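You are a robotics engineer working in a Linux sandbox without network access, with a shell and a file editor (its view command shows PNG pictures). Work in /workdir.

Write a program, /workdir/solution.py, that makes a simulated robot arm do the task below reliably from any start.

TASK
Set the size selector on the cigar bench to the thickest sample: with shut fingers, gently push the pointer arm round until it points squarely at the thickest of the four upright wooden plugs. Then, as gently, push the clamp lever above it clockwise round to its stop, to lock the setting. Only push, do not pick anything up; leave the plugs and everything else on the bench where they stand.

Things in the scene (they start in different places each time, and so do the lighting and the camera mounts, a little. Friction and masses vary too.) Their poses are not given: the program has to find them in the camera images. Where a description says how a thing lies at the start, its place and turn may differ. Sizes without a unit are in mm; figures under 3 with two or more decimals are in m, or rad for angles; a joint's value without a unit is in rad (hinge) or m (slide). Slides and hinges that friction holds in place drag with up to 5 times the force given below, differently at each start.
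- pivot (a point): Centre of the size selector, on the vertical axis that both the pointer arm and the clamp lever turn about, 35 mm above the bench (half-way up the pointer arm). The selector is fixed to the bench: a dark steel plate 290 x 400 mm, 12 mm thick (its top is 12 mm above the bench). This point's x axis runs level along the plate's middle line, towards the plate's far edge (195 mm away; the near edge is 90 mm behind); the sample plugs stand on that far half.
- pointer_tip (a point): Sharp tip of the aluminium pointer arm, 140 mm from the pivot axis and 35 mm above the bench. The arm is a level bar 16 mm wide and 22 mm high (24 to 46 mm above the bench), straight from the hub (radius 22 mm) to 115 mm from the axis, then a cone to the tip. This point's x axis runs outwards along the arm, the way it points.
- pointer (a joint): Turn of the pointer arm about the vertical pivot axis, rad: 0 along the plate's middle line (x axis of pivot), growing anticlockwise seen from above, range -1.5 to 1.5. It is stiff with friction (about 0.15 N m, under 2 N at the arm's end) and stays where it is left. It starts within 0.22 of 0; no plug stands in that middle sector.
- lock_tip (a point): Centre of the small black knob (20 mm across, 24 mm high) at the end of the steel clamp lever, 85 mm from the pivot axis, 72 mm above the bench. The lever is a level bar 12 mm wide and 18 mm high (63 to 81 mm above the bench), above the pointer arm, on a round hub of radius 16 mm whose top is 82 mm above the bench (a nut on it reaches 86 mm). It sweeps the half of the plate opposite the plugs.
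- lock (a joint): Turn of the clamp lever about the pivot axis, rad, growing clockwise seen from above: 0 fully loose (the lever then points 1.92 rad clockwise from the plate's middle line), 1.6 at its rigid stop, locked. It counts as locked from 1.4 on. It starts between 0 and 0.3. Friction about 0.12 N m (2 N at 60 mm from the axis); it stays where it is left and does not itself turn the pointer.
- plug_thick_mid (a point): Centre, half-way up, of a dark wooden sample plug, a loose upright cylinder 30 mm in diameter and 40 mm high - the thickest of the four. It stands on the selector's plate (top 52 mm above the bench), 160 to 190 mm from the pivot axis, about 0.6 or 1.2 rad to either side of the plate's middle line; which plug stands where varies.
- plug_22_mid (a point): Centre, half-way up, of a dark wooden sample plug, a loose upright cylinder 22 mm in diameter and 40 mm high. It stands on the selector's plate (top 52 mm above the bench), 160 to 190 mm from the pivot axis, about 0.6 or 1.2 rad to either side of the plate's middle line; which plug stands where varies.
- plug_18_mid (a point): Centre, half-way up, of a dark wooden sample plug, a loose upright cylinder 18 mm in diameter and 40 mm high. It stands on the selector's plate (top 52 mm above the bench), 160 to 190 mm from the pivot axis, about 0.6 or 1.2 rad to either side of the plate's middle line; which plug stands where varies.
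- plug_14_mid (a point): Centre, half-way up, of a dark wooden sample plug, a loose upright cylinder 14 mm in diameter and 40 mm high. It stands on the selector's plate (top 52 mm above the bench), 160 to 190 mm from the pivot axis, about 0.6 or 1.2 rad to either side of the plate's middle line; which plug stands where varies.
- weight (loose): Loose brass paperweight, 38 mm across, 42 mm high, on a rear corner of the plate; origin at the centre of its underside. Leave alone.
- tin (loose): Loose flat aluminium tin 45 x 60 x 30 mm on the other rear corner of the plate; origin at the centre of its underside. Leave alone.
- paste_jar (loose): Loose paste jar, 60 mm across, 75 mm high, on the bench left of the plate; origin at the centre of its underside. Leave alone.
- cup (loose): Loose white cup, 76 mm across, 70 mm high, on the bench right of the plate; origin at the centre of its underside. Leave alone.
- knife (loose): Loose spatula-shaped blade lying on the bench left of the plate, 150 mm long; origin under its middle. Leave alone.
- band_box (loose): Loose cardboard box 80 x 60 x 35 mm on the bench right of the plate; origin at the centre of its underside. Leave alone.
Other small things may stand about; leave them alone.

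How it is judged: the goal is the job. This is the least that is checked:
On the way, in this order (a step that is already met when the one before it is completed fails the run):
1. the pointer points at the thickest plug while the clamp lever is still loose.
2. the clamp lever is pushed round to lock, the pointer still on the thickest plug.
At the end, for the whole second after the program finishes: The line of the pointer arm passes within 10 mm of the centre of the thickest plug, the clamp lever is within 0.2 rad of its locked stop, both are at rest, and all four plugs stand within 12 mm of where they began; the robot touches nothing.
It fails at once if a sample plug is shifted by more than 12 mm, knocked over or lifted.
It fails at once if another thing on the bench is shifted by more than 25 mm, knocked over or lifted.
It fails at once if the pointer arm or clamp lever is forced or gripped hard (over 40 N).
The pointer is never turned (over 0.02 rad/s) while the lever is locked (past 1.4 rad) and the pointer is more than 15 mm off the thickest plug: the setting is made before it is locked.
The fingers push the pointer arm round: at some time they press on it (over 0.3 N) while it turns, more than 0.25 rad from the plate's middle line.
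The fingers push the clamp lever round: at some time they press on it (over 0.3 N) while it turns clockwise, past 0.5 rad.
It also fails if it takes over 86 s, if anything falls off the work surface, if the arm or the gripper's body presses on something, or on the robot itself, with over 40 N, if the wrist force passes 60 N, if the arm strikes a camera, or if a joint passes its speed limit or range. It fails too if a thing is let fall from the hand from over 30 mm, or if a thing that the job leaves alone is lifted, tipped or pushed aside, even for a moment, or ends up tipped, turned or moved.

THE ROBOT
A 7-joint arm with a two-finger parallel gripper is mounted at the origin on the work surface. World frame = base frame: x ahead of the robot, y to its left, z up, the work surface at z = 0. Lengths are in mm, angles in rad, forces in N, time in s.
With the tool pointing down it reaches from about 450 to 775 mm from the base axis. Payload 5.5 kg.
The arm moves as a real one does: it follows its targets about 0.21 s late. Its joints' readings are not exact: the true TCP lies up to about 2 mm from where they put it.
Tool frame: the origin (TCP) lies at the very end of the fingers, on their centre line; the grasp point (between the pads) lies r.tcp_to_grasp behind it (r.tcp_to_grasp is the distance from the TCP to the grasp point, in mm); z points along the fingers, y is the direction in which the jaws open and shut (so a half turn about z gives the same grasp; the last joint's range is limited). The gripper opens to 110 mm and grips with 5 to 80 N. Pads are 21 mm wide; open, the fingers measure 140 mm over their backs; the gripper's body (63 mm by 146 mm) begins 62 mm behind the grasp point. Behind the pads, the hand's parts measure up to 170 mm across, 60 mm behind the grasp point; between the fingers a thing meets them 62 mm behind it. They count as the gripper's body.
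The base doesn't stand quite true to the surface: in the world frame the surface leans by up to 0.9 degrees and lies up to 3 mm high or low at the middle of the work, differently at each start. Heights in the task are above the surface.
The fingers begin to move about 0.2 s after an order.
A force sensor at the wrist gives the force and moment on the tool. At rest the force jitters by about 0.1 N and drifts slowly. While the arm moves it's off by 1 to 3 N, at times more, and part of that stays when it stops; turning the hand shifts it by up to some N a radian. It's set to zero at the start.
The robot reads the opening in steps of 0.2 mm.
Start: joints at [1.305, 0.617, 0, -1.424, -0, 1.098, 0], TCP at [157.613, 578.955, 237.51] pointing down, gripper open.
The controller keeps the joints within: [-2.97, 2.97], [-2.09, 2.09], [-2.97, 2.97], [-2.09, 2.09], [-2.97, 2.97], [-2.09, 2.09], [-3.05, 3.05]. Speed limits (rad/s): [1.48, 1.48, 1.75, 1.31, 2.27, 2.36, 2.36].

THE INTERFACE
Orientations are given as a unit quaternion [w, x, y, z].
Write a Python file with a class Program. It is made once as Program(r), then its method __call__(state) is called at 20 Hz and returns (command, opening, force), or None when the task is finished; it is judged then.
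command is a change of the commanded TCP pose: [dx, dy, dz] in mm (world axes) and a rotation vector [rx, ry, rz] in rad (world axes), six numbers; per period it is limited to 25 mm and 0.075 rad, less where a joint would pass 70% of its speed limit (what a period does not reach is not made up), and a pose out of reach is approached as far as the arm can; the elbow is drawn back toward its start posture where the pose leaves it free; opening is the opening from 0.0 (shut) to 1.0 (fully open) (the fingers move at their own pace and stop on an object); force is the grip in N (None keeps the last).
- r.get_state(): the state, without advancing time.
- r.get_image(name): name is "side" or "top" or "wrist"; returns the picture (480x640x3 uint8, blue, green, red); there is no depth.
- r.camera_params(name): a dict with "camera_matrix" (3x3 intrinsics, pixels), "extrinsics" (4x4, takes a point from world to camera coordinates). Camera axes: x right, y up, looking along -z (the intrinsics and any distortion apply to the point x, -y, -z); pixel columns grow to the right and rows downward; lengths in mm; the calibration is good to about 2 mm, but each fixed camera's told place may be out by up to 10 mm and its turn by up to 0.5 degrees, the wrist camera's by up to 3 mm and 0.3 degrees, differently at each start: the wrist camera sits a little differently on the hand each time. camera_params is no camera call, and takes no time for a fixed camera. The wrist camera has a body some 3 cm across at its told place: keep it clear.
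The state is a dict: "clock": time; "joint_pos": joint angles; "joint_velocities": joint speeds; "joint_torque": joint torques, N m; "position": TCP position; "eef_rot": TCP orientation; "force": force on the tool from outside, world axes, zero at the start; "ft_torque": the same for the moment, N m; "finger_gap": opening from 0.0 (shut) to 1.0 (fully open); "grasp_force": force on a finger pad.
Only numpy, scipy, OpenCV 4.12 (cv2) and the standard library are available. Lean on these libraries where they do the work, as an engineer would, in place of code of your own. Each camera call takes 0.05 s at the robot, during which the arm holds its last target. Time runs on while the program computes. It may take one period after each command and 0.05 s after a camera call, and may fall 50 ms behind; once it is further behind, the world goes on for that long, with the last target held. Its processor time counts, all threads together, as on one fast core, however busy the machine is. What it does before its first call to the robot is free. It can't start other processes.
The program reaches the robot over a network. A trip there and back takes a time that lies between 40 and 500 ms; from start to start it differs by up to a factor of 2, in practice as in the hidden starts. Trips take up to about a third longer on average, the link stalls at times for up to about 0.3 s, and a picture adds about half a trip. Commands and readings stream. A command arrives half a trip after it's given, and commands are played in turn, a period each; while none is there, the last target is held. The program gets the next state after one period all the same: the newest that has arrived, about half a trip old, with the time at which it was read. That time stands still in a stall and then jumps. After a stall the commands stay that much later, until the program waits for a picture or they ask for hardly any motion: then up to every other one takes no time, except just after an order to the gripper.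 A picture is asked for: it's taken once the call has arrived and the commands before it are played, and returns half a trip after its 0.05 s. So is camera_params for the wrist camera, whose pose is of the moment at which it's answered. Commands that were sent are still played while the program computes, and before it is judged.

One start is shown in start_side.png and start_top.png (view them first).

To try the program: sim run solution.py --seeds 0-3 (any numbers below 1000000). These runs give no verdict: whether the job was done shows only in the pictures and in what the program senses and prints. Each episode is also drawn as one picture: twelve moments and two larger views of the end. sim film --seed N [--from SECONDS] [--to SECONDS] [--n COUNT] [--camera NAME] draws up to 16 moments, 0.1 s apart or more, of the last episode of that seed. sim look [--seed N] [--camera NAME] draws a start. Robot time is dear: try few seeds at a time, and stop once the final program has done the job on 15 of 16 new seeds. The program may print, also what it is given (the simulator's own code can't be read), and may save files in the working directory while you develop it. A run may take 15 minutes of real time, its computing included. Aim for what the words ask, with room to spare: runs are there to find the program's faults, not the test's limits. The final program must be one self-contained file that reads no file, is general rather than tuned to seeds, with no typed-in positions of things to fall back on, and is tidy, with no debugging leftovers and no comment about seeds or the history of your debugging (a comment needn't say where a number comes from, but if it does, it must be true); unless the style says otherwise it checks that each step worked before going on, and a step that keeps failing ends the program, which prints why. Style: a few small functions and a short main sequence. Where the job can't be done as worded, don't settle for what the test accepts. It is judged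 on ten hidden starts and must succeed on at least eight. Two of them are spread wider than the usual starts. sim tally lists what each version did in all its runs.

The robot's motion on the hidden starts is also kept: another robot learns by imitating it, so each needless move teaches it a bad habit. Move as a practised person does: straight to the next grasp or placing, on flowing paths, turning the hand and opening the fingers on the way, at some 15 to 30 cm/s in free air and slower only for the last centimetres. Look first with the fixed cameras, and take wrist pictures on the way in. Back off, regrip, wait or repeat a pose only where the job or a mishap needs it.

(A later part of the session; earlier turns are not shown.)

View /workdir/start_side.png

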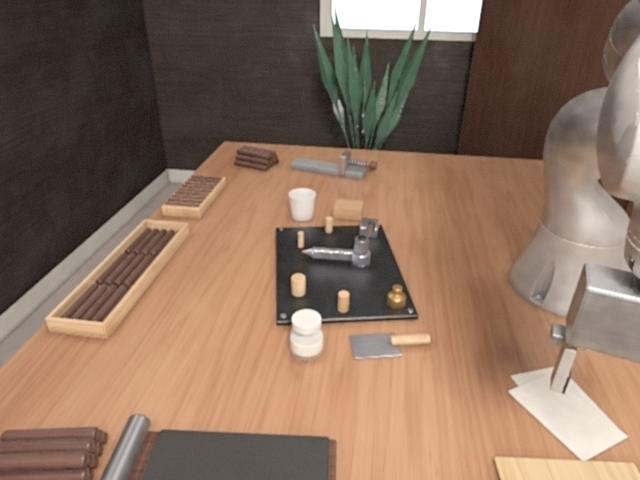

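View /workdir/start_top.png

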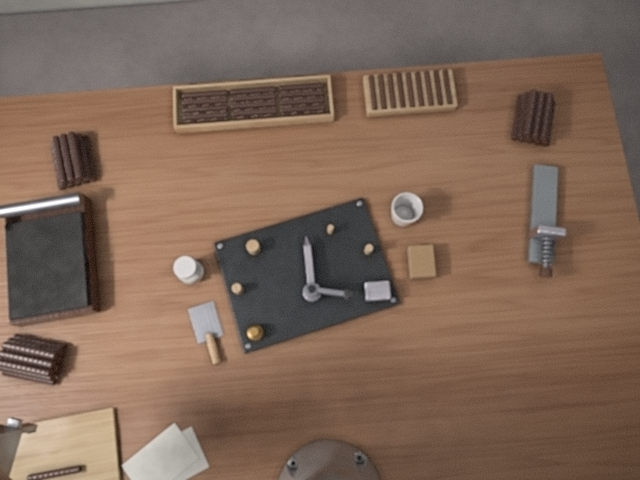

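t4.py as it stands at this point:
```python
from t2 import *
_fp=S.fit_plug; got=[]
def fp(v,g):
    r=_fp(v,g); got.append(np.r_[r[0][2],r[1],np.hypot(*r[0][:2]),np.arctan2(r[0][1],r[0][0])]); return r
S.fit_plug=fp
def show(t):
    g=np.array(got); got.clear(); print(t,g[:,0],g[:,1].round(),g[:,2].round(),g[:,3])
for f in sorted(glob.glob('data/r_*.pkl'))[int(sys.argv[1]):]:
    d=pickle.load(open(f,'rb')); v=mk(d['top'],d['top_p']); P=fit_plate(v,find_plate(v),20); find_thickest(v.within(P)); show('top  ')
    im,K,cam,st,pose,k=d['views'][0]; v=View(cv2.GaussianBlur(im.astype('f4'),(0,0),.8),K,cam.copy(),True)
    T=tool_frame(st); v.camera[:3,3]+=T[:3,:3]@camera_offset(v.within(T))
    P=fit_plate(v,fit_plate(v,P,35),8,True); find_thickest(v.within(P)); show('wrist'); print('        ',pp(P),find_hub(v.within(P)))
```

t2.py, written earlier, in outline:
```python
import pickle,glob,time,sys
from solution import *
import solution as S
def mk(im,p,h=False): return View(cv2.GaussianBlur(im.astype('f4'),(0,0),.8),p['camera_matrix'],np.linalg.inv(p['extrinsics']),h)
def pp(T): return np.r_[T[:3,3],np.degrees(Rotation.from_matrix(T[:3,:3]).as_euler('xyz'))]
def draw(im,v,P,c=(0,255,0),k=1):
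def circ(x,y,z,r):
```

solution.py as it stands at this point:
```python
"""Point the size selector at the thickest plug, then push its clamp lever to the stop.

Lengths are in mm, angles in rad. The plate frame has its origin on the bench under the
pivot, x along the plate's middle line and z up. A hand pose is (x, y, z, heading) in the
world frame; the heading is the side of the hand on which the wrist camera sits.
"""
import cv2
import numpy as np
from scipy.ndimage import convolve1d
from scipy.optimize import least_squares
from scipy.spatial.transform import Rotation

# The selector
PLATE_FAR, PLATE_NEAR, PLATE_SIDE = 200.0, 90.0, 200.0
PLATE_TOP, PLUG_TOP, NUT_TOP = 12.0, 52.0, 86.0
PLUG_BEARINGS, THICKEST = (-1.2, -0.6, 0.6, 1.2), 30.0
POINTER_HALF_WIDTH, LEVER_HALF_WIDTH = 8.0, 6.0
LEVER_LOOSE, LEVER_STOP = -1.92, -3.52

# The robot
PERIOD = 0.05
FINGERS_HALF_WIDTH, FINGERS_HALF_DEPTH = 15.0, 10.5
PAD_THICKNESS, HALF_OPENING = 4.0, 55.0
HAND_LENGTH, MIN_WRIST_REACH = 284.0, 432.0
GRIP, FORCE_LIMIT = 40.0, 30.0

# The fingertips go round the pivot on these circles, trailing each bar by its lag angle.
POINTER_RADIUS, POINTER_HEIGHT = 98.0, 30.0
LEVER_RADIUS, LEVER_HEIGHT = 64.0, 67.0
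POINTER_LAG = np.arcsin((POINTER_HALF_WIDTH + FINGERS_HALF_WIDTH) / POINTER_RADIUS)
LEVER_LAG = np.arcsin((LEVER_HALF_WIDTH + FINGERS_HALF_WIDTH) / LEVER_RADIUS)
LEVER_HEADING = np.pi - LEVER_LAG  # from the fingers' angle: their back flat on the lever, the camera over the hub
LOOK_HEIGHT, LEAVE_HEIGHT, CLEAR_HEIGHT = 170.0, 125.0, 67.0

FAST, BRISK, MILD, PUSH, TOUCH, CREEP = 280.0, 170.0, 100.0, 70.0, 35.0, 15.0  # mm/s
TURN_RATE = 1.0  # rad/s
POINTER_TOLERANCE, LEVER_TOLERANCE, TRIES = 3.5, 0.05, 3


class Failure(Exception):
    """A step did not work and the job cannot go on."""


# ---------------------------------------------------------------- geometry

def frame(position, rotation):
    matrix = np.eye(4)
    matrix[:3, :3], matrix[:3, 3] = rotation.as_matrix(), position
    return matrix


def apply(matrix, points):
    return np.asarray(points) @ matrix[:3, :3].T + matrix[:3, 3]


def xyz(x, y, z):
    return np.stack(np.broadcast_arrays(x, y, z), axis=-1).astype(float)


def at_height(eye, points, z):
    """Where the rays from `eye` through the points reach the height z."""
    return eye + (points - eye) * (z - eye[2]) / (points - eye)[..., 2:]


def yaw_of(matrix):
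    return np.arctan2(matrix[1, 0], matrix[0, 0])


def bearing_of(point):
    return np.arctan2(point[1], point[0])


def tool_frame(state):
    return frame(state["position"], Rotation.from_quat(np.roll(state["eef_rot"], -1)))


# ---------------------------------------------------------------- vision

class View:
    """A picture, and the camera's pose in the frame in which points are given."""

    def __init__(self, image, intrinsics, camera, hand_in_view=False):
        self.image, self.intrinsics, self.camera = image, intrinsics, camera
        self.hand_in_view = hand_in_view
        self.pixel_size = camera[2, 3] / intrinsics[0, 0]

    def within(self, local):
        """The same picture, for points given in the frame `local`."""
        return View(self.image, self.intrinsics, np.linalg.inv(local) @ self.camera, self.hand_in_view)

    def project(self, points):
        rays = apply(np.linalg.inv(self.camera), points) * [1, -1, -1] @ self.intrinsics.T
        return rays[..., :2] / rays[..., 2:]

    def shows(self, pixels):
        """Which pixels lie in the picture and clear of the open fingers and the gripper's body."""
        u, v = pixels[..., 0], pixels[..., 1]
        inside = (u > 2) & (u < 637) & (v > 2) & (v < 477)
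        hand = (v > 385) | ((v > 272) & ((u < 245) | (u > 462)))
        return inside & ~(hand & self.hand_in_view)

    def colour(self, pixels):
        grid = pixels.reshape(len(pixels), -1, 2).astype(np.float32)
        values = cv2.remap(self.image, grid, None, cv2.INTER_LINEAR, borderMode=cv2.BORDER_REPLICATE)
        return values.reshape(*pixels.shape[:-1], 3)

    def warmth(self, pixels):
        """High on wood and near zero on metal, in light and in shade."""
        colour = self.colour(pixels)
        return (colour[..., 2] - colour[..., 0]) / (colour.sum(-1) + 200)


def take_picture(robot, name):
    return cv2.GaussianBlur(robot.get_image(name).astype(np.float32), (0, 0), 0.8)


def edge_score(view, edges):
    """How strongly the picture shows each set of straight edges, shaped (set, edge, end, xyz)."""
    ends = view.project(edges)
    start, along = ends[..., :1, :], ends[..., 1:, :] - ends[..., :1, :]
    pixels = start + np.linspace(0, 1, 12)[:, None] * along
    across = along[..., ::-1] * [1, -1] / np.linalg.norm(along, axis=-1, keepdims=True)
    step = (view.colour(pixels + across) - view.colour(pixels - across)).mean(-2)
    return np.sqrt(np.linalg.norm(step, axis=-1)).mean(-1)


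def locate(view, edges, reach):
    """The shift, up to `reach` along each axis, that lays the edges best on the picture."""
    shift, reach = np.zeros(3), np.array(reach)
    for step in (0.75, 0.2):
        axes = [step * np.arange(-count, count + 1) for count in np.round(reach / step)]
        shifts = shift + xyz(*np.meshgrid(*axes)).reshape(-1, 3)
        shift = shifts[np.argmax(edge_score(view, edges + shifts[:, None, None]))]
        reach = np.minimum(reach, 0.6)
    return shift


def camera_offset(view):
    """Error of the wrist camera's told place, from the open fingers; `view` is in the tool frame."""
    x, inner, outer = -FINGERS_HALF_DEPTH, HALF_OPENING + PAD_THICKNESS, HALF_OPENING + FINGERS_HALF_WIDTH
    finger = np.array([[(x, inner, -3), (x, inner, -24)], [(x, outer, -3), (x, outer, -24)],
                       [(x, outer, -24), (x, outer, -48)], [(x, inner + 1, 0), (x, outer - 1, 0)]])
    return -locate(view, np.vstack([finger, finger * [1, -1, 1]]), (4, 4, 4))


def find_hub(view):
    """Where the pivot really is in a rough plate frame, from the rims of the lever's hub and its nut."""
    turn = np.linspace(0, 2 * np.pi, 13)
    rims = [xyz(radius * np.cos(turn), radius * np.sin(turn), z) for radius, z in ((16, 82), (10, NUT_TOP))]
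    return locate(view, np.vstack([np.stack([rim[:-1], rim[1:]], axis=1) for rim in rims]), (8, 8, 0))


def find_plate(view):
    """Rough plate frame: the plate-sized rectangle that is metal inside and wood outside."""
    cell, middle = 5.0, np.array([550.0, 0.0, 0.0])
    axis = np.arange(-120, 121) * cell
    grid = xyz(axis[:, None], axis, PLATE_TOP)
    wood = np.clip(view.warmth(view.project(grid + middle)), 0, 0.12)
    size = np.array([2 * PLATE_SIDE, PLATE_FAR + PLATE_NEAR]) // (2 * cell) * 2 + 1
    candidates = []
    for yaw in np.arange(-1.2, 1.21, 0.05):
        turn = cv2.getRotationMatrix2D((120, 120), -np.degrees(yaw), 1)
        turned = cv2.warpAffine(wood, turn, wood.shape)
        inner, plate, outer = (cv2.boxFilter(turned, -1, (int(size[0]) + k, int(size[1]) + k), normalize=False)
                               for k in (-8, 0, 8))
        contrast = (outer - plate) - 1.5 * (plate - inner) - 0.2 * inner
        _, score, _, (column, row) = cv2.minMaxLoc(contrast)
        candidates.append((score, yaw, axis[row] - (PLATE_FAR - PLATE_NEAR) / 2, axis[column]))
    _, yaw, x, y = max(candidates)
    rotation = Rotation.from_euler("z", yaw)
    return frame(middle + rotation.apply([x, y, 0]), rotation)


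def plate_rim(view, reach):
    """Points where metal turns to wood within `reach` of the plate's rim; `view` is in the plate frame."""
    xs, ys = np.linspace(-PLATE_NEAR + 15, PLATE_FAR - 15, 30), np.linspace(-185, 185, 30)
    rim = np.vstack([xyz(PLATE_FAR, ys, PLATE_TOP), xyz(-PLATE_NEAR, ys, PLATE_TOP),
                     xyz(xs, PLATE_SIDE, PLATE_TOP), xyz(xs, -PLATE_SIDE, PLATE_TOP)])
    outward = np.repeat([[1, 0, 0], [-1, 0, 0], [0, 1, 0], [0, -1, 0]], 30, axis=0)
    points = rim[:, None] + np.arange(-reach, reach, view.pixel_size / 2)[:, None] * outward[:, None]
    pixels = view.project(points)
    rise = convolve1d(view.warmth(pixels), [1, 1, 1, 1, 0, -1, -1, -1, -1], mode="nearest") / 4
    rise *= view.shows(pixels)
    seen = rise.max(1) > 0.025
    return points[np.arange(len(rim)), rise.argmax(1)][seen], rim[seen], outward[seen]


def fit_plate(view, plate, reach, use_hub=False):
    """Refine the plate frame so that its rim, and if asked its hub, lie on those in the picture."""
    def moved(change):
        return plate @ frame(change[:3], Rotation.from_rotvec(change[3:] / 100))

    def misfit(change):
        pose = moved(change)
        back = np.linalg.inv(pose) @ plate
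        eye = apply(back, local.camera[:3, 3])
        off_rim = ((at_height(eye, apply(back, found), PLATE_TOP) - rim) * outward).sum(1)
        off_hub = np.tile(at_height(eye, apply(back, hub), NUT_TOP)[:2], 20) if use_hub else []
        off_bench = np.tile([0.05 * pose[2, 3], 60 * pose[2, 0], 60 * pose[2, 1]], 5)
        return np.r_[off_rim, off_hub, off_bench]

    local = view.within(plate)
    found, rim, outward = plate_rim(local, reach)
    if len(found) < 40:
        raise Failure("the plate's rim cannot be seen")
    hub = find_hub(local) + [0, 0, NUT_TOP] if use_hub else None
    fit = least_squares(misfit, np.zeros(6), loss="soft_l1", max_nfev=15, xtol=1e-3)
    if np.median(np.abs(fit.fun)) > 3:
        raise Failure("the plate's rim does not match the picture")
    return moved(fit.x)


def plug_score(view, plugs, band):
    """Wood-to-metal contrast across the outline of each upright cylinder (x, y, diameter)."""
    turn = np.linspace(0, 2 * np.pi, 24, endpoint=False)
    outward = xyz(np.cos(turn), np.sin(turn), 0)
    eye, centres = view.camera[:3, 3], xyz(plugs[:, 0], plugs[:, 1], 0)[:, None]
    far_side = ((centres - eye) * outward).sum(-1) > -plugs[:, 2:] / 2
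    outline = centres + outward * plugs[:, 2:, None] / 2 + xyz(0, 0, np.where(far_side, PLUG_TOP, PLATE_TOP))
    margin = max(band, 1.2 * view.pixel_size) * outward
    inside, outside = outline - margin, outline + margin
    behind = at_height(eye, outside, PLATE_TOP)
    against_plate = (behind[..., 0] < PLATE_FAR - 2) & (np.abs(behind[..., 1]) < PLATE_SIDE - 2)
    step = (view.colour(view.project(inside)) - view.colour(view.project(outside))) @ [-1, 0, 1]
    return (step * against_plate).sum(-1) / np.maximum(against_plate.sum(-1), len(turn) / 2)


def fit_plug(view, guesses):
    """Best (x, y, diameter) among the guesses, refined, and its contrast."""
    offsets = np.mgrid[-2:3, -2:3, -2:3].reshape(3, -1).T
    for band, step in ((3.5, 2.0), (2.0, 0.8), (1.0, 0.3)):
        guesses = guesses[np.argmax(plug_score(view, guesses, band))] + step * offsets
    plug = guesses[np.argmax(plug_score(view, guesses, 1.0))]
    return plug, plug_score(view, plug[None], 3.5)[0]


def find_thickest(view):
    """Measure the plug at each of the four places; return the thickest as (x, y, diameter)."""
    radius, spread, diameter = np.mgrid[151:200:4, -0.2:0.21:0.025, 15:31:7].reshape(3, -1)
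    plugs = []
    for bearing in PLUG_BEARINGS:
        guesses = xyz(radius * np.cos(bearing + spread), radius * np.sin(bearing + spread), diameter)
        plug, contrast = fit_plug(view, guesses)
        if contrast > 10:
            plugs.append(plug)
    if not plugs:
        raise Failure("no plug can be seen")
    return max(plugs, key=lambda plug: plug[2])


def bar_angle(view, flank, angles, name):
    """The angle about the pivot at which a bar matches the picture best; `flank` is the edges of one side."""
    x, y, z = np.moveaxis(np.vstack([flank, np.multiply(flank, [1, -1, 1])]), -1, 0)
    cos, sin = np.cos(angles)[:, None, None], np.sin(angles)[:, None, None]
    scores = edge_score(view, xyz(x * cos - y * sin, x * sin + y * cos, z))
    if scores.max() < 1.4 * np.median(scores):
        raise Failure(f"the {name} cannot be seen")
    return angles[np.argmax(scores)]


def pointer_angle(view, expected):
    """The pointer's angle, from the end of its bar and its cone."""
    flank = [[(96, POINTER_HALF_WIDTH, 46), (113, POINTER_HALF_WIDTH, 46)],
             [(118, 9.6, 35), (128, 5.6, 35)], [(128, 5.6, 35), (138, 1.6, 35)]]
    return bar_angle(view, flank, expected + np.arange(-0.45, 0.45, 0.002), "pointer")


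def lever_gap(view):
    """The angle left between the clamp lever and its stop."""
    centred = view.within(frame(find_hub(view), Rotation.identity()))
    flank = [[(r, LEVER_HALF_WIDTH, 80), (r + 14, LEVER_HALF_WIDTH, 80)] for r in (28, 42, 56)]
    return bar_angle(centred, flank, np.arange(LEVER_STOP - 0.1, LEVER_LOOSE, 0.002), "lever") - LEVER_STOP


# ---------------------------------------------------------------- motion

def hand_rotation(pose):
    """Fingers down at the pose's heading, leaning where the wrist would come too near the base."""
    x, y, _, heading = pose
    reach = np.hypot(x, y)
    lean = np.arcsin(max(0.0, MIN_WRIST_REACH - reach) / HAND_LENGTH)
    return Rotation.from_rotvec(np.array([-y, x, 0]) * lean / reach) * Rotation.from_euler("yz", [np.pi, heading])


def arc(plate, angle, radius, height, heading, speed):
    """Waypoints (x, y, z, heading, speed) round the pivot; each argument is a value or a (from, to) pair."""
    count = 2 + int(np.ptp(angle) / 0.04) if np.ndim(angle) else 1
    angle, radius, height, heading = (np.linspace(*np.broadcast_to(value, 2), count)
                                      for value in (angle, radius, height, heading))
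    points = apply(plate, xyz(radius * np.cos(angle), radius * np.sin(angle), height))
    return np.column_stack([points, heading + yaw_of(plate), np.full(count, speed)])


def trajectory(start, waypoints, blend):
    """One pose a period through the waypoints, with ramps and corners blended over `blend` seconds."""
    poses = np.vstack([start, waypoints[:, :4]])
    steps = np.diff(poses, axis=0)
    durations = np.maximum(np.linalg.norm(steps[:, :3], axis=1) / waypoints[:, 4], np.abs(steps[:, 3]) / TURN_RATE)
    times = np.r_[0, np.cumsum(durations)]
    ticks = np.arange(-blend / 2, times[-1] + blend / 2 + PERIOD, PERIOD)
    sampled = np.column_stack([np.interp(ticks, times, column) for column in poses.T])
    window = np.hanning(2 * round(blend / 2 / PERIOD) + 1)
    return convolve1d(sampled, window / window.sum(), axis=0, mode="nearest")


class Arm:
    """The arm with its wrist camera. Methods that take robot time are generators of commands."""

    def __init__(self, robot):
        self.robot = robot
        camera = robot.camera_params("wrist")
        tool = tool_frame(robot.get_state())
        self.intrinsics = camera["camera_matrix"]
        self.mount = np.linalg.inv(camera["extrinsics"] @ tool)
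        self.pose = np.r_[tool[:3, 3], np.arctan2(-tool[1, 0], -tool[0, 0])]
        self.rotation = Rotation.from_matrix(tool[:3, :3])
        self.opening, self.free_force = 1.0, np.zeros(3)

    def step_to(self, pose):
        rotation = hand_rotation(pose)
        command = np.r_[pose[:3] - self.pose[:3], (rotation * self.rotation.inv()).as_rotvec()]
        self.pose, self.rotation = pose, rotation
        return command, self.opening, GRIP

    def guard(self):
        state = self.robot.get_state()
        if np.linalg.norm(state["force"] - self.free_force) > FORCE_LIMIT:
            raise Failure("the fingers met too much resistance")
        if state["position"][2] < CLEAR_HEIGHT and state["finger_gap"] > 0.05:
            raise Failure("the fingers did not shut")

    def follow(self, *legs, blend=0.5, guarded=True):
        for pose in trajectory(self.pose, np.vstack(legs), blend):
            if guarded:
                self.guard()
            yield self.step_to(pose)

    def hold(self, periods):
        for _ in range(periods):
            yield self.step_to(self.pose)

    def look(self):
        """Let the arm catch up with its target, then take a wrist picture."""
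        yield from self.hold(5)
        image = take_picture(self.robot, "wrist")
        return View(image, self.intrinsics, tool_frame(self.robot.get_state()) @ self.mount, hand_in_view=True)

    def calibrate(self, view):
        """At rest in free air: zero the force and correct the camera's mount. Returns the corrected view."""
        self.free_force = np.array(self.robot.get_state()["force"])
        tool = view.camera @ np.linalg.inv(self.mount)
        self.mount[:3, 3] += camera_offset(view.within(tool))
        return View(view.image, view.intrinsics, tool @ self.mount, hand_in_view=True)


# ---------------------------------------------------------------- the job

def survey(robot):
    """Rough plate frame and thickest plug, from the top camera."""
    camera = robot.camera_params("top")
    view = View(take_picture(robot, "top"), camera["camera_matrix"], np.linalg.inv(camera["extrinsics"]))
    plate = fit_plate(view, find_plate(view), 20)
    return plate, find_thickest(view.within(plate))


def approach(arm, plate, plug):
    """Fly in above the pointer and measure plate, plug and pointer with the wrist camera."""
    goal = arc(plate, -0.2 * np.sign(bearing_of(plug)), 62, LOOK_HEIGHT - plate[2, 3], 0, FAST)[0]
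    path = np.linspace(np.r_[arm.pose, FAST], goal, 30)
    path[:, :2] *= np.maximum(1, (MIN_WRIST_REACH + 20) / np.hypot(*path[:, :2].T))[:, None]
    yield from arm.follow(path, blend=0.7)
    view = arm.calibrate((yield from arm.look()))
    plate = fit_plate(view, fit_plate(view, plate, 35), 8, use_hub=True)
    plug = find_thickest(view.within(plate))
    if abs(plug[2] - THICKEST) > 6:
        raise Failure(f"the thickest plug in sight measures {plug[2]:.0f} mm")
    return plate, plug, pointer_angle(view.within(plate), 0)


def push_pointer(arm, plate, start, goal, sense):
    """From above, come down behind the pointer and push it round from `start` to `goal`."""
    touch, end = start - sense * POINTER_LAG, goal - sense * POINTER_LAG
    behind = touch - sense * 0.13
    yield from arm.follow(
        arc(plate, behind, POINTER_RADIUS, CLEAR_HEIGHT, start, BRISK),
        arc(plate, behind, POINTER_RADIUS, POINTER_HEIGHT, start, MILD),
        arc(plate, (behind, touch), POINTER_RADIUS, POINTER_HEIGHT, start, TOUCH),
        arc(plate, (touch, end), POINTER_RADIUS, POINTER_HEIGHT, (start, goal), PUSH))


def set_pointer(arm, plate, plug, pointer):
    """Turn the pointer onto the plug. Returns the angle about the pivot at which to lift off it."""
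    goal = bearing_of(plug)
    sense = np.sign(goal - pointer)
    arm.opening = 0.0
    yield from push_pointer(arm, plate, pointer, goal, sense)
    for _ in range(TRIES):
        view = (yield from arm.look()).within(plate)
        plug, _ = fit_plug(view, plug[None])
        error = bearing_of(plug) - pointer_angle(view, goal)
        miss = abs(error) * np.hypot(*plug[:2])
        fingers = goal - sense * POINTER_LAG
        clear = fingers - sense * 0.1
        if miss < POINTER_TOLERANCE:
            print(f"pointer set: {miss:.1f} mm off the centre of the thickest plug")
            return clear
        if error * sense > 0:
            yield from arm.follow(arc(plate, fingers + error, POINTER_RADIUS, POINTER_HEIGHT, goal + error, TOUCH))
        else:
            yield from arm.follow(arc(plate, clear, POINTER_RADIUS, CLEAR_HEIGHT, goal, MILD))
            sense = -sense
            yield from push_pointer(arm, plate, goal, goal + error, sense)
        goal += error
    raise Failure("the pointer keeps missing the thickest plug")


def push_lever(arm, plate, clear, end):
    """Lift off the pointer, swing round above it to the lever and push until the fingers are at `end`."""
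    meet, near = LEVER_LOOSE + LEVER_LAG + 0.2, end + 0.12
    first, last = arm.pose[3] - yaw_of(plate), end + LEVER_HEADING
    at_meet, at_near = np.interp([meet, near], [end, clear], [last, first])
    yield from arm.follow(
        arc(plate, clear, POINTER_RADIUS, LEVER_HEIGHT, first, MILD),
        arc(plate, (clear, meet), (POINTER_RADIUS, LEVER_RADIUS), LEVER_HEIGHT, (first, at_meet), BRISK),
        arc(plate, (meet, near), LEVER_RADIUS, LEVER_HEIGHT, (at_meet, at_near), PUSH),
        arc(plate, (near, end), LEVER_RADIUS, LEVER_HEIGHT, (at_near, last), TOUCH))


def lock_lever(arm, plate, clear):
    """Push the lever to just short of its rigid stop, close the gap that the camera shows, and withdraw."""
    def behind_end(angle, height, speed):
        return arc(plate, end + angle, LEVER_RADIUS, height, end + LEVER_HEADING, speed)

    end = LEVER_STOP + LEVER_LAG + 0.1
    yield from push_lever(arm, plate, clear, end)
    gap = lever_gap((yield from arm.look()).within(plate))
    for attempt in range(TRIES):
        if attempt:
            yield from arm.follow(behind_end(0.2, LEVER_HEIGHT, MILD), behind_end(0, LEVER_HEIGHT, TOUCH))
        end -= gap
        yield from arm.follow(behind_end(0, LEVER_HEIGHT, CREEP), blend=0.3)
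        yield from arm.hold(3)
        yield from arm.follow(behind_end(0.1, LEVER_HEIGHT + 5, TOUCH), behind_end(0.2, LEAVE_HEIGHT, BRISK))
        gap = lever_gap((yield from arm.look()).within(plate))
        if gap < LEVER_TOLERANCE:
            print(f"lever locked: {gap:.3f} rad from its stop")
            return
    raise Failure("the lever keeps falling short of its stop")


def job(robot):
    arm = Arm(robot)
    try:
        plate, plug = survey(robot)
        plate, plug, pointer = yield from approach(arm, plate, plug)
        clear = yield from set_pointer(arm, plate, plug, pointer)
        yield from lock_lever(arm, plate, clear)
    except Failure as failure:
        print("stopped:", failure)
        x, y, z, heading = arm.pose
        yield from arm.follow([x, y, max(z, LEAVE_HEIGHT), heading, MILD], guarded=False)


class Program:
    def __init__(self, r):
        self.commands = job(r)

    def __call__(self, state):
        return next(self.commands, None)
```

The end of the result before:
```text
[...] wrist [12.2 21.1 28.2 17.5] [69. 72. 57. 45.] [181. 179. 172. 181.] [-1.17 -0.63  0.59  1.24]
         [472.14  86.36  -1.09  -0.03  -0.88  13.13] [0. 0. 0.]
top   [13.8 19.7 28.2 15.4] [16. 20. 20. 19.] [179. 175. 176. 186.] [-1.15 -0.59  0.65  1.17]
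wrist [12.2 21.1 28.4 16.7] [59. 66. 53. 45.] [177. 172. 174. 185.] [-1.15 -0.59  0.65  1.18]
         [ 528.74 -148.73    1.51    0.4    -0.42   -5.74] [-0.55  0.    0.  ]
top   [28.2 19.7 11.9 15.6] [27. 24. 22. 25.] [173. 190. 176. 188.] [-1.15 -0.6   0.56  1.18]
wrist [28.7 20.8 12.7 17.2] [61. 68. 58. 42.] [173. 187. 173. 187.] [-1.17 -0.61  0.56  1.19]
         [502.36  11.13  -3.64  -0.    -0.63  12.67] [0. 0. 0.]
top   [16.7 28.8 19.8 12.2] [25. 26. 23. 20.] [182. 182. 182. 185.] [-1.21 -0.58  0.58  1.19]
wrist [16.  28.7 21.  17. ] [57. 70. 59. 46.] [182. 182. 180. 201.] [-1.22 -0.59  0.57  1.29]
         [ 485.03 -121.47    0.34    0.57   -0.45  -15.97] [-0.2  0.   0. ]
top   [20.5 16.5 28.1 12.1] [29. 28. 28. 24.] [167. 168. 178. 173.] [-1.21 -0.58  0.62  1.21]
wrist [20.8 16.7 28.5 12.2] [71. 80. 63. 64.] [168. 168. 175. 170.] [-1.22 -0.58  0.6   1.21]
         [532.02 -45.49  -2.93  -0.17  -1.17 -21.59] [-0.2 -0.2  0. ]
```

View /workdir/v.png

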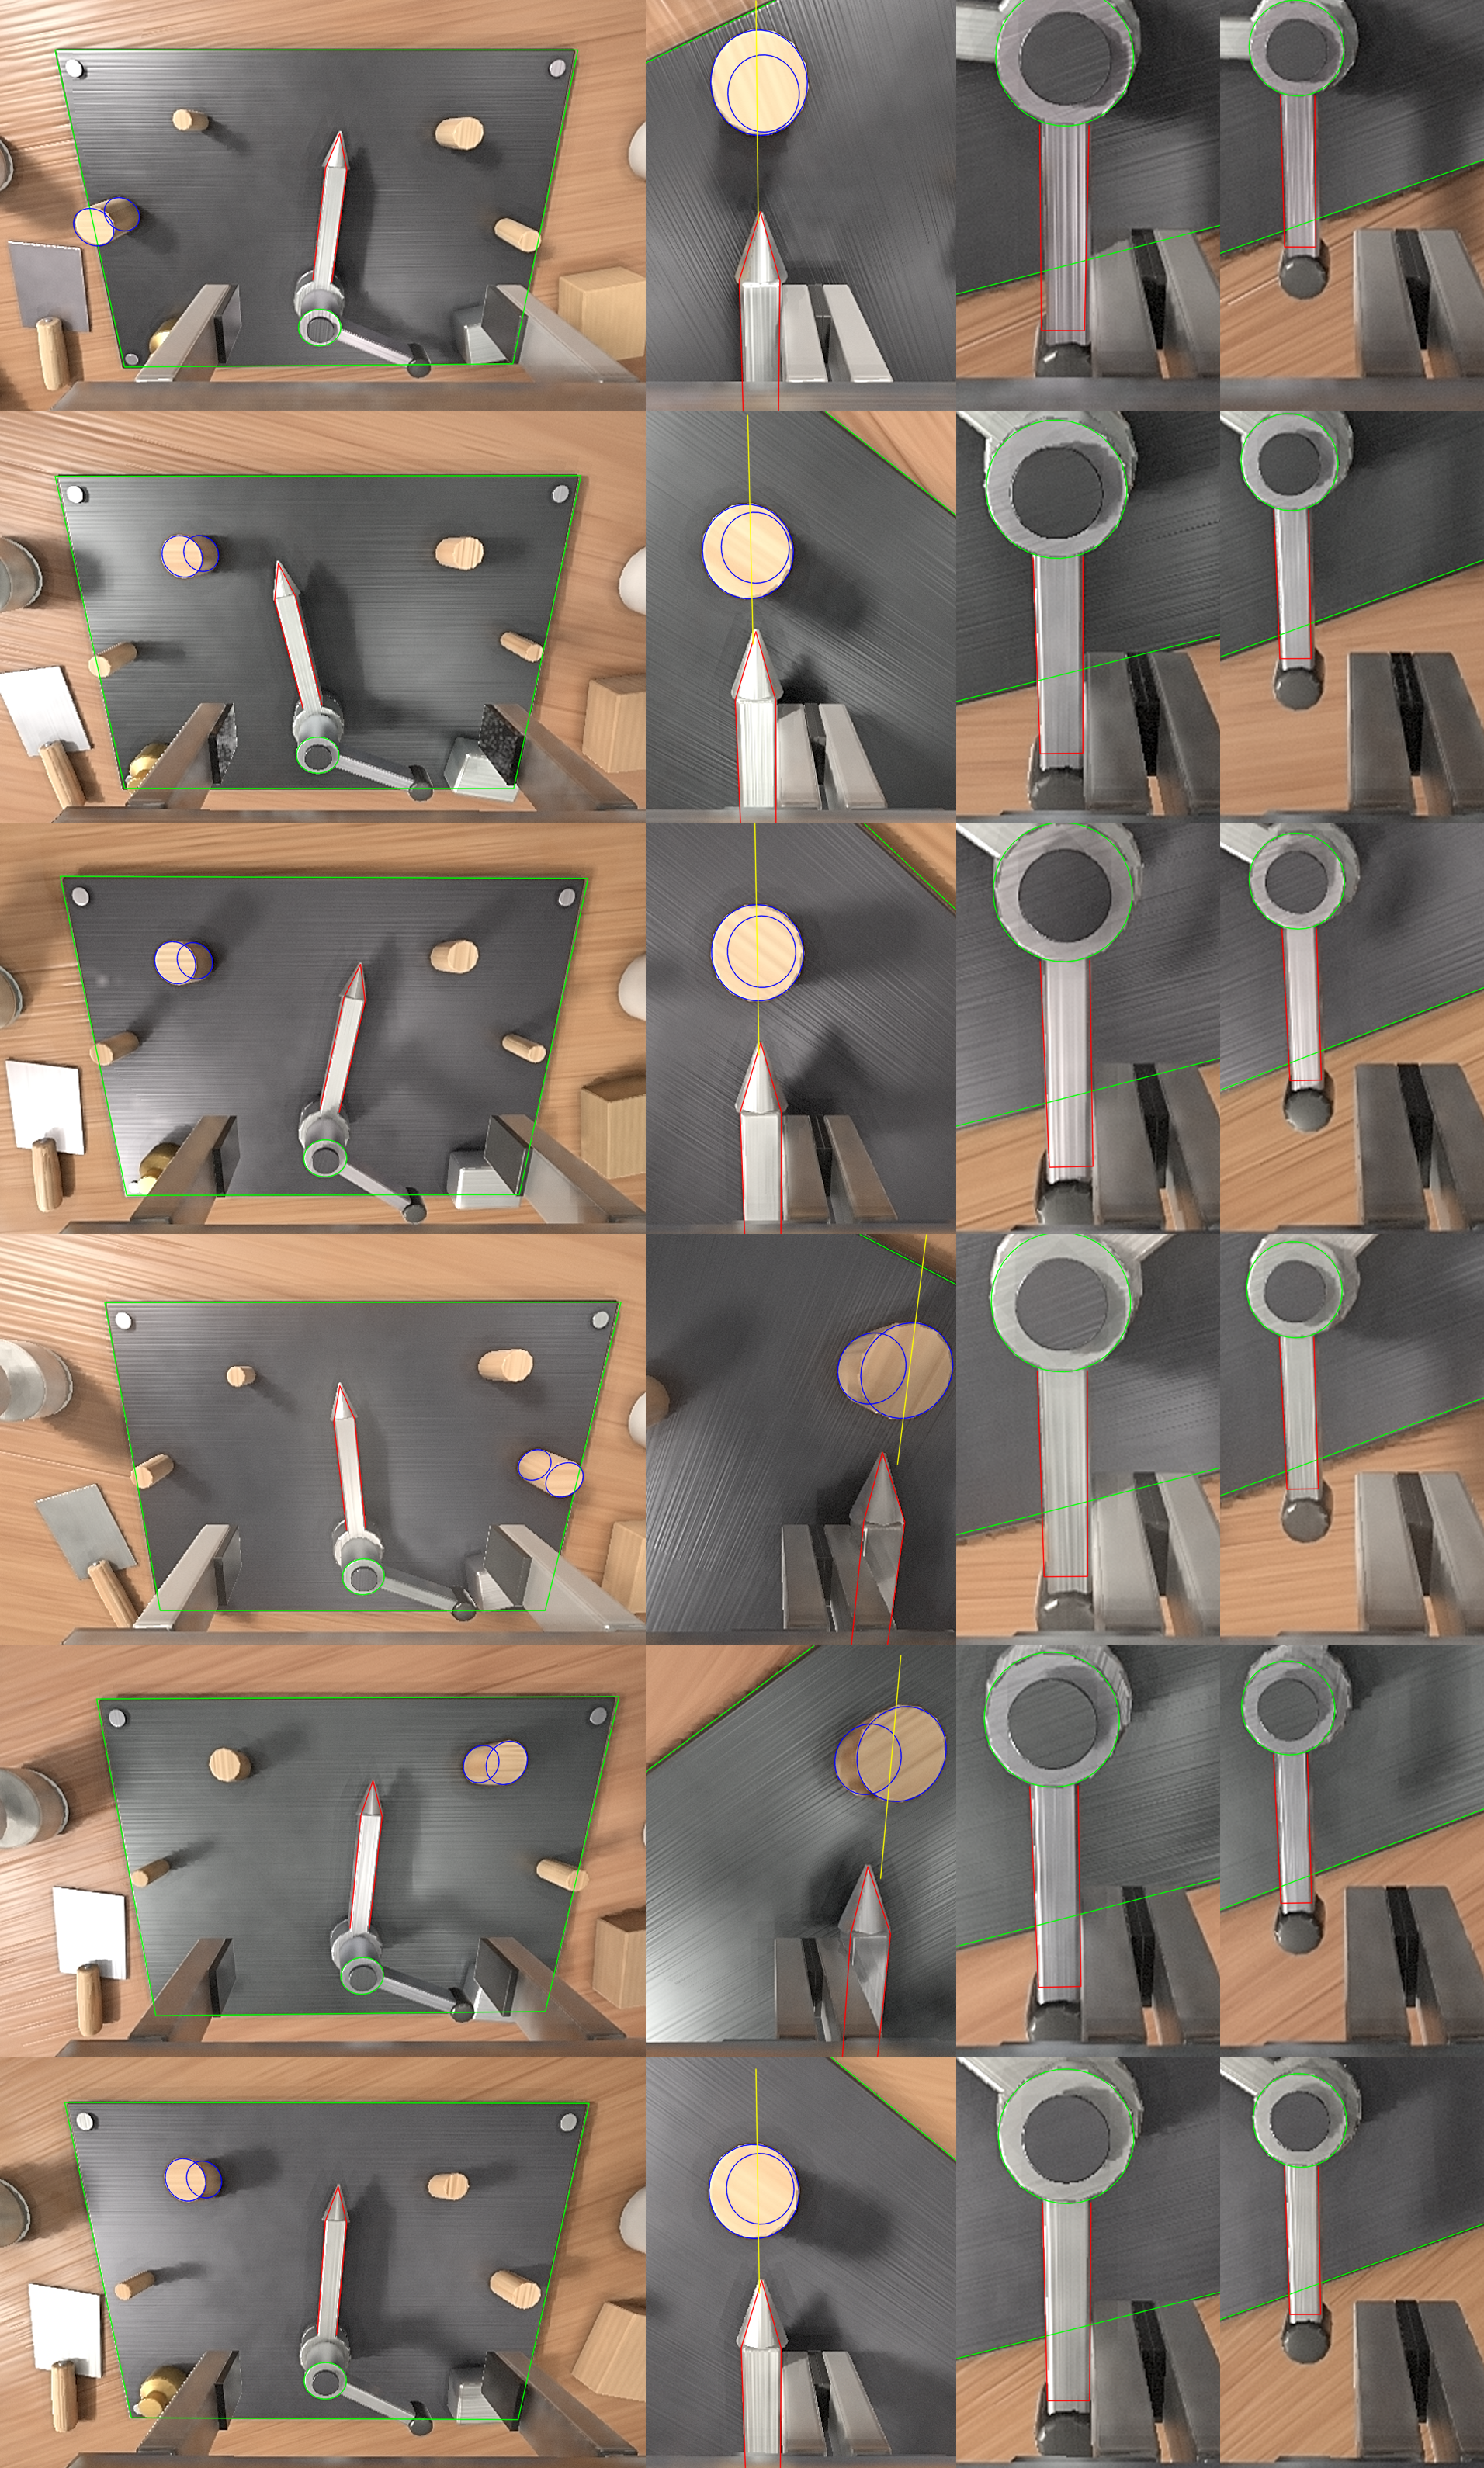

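```bash
cd /workdir; python3 - <<'E'
s=open('solution.py').read()
s=s.replace('''    behind = at_height(eye, outside, PLATE_TOP)
    against_plate = (behind[..., 0] < PLATE_FAR - 2) & (np.abs(behind[..., 1]) < PLATE_SIDE - 2)
''','''    behind = at_height(eye, np.stack([inside, outside]), PLATE_TOP)
    against_plate = ((behind[..., 0] < PLATE_FAR - 2) & (np.abs(behind[..., 1]) < PLATE_SIDE - 2)).all(0)
''')
open('solution.py','w').write(s)
E
python3 t4.py -10 | grep -v '^  '
cat > inj.py <<'E'

_pp=push_pointer; _n=[0]
def push_pointer(arm,plate,start,goal,sense):
    _n[0]+=1; print('push',start,goal,sense)
    if _n[0]==1:
        _sh=SH*sense; _a=arc
        yield from _pp(arm,plate,start,goal,sense)
    else: yield from _pp(arm,plate,start,goal,sense)
_ap=approach
def approach(arm,plate,plug):
    plate,plug,p=yield from _ap(arm,plate,plug)
    global bearing_of
    b0=bearing_of; st=[0]
    def b(x):
        st[0]+=1; return b0(x)+(SH*np.sign(b0(x)) if st[0]==1 else 0)
    bearing_of=b
    return plate,plug,p
_lg=lever_gap; _m=[0]
def lever_gap(v):
    _m[0]+=1; g=_lg(v); print('gap',g); return g-(0.08 if _m[0]==1 and SH>0 else 0)
E
(cat solution.py; echo "SH=0.06"; cat inj.py) > inj_a.py; (cat solution.py; echo "SH=-0.06"; cat inj.py) > inj_b.py; sim run inj_a.py --seeds 1; sim run inj_b.py --seeds 2
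```

```text
top   [13.2 28.4 19.7 15.8] [24. 26. 25. 26.] [175. 171. 176. 180.] [-1.24 -0.6   0.6   1.2 ]
wrist [12.2 29.  20.3 17. ] [61. 74. 54. 51.] [176. 170. 175. 181.] [-1.24 -0.6   0.6   1.2 ]
top   [16.4 20.6 28.5 13.2] [28. 28. 29. 24.] [169. 178. 175. 179.] [-1.2  -0.55  0.6   1.21]
wrist [16.7 21.1 28.7 12. ] [68. 72. 61. 55.] [170. 178. 172. 176.] [-1.21 -0.56  0.59  1.21]
top   [21.7 29.3 14.1 17. ] [26. 26. 22. 24.] [172. 180. 178. 180.] [-1.15 -0.57  0.55  1.25]
wrist [20.8 29.  13.  16.5] [63. 71. 62. 49.] [172. 179. 177. 178.] [-1.16 -0.58  0.55  1.25]
top   [28.5 13.5 20.2 15. ] [26. 20. 22. 21.] [178. 169. 185. 187.] [-1.19 -0.57  0.59  1.19]
wrist [27.  12.5 21.2 15.9] [54. 61. 54. 38.] [178. 168. 181. 185.] [-1.2  -0.59  0.58  1.19]
top   [16.2 20.6 10.8 26.5] [23. 23. 17. 21.] [175. 177. 181. 191.] [-1.22 -0.63  0.58  1.17]
wrist [17.  21.2 12.7 30.1] [64. 69. 52. 41.] [176. 175. 177. 187.] [-1.24 -0.65  0.57  1.18]
top   [13.  19.5 28.5 14. ] [23. 25. 28. 24.] [180. 180. 173. 182.] [-1.17 -0.62  0.6   1.24]
wrist [12.2 21.1 28.2 16.1] [69. 72. 57. 45.] [181. 179. 172. 180.] [-1.17 -0.63  0.59  1.24]
top   [13.8 19.7 28.2 15.4] [16. 20. 20. 19.] [179. 175. 176. 186.] [-1.15 -0.59  0.65  1.17]
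wrist [12.2 21.1 28.4 16.7] [59. 66. 53. 45.] [177. 172. 174. 185.] [-1.15 -0.59  0.65  1.18]
top   [28.2 19.7 11.9 15.6] [27. 24. 22. 25.] [173. 190. 176. 188.] [-1.15 -0.6   0.56  1.18]
wrist [28.7 20.8 12.7 17.2] [61. 68. 58. 42.] [173. 187. 173. 187.] [-1.17 -0.61  0.56  1.19]
top   [16.7 28.8 19.8 12.2] [25. 26. 23. 20.] [182. 182. 182. 185.] [-1.21 -0.58  0.58  1.19]
wrist [16.  28.7 21.  17. ] [57. 70. 59. 46.] [182. 182. 180. 201.] [-1.22 -0.59  0.57  1.29]
top   [20.5 16.5 28.1 12.1] [29. 28. 28. 24.] [167. 168. 178. 173.] [-1.21 -0.58  0.62  1.21]
wrist [20.8 16.7 28.5 12.2] [71. 80. 63. 64.] [168. 168. 175. 170.] [-1.22 -0.58  0.6   1.21]
seed 1: ran (22.89 s, 0.14 s of it while the program computed)
  peaks (forces smoothed over 0.04 s; joint_speed as a share of its limit): {'wrist_N': 22.7, 'joint_speed': 0.31}
  printed:
    push 0.040000000000000424 -1.283663139182504 -1.0
    push -1.283663139182504 -1.2249454979448153 1.0
    pointer set: 2.1 mm off the centre of the thickest plug
    gap 0.12399999999997524
    gap 0.08399999999997965
    gap 0.021999999999986475
    lever locked: 0.022 rad from its stop
seed 1 drawn, picture: /workdir/pics/film_33_1.png
1 run
seed 2: ran (18.52 s, 0.06 s of it while the program computed)
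  peaks (forces smoothed over 0.04 s; joint_speed as a share of its limit): {'wrist_N': 14.93, 'joint_speed': 0.42}
  printed:
    push 0.14600000000000052 -0.5789341809706867 -1.0
    pointer set: 0.8 mm off the centre of the thickest plug
    gap 0.107999999999977
    gap -0.002000000000010882
    lever locked: -0.002 rad from its stop
seed 2 drawn, picture: /workdir/pics/film_34_2.png
1 run
```

```bash
cd /workdir; cat > t10.py <<'E'
from t2 import *
f=sorted(glob.glob('data/r_*.pkl'))[-2]
d=pickle.load(open(f,'rb')); P=[r for n,r in d['calls'] if n=='fit_plate'][-1]
im,K,cam,st,pose,k=d['views'][0]; v=View(cv2.GaussianBlur(im.astype('f4'),(0,0),.8),K,cam.copy(),True)
T=tool_frame(st); v.camera[:3,3]+=T[:3,:3]@camera_offset(v.within(T)); v=v.within(P)
for p in ([55.7,193,17],[68,171,14],[68,171,15]): print([plug_score(v,np.array([p],float),b) for b in (3.5,2,1)])
print(fit_plug(v,np.array([[68,171,14.]])))
o=overlay(im,v,[55.7,193,17],k=5)[900:1500,400:1200]
w=np.clip(128+2*(im[...,2].astype(int)-im[...,0]),0,255).astype('u1'); w=cv2.resize(cv2.cvtColor(w,cv2.COLOR_GRAY2BGR),None,fx=5,fy=5)[900:1500,400:1200]
cv2.imwrite('v.png',np.hstack([o,w]))
E
python3 t10.py
```

View /workdir/v.png

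```text
[array([45.56]), array([32.22]), array([19.07])]
[array([44.64]), array([32.66]), array([20.35])]
[array([42.82]), array([30.]), array([18.05])]
(array([ 68.3, 170.1,  12.3]), np.float64(49.02224709005917))
```

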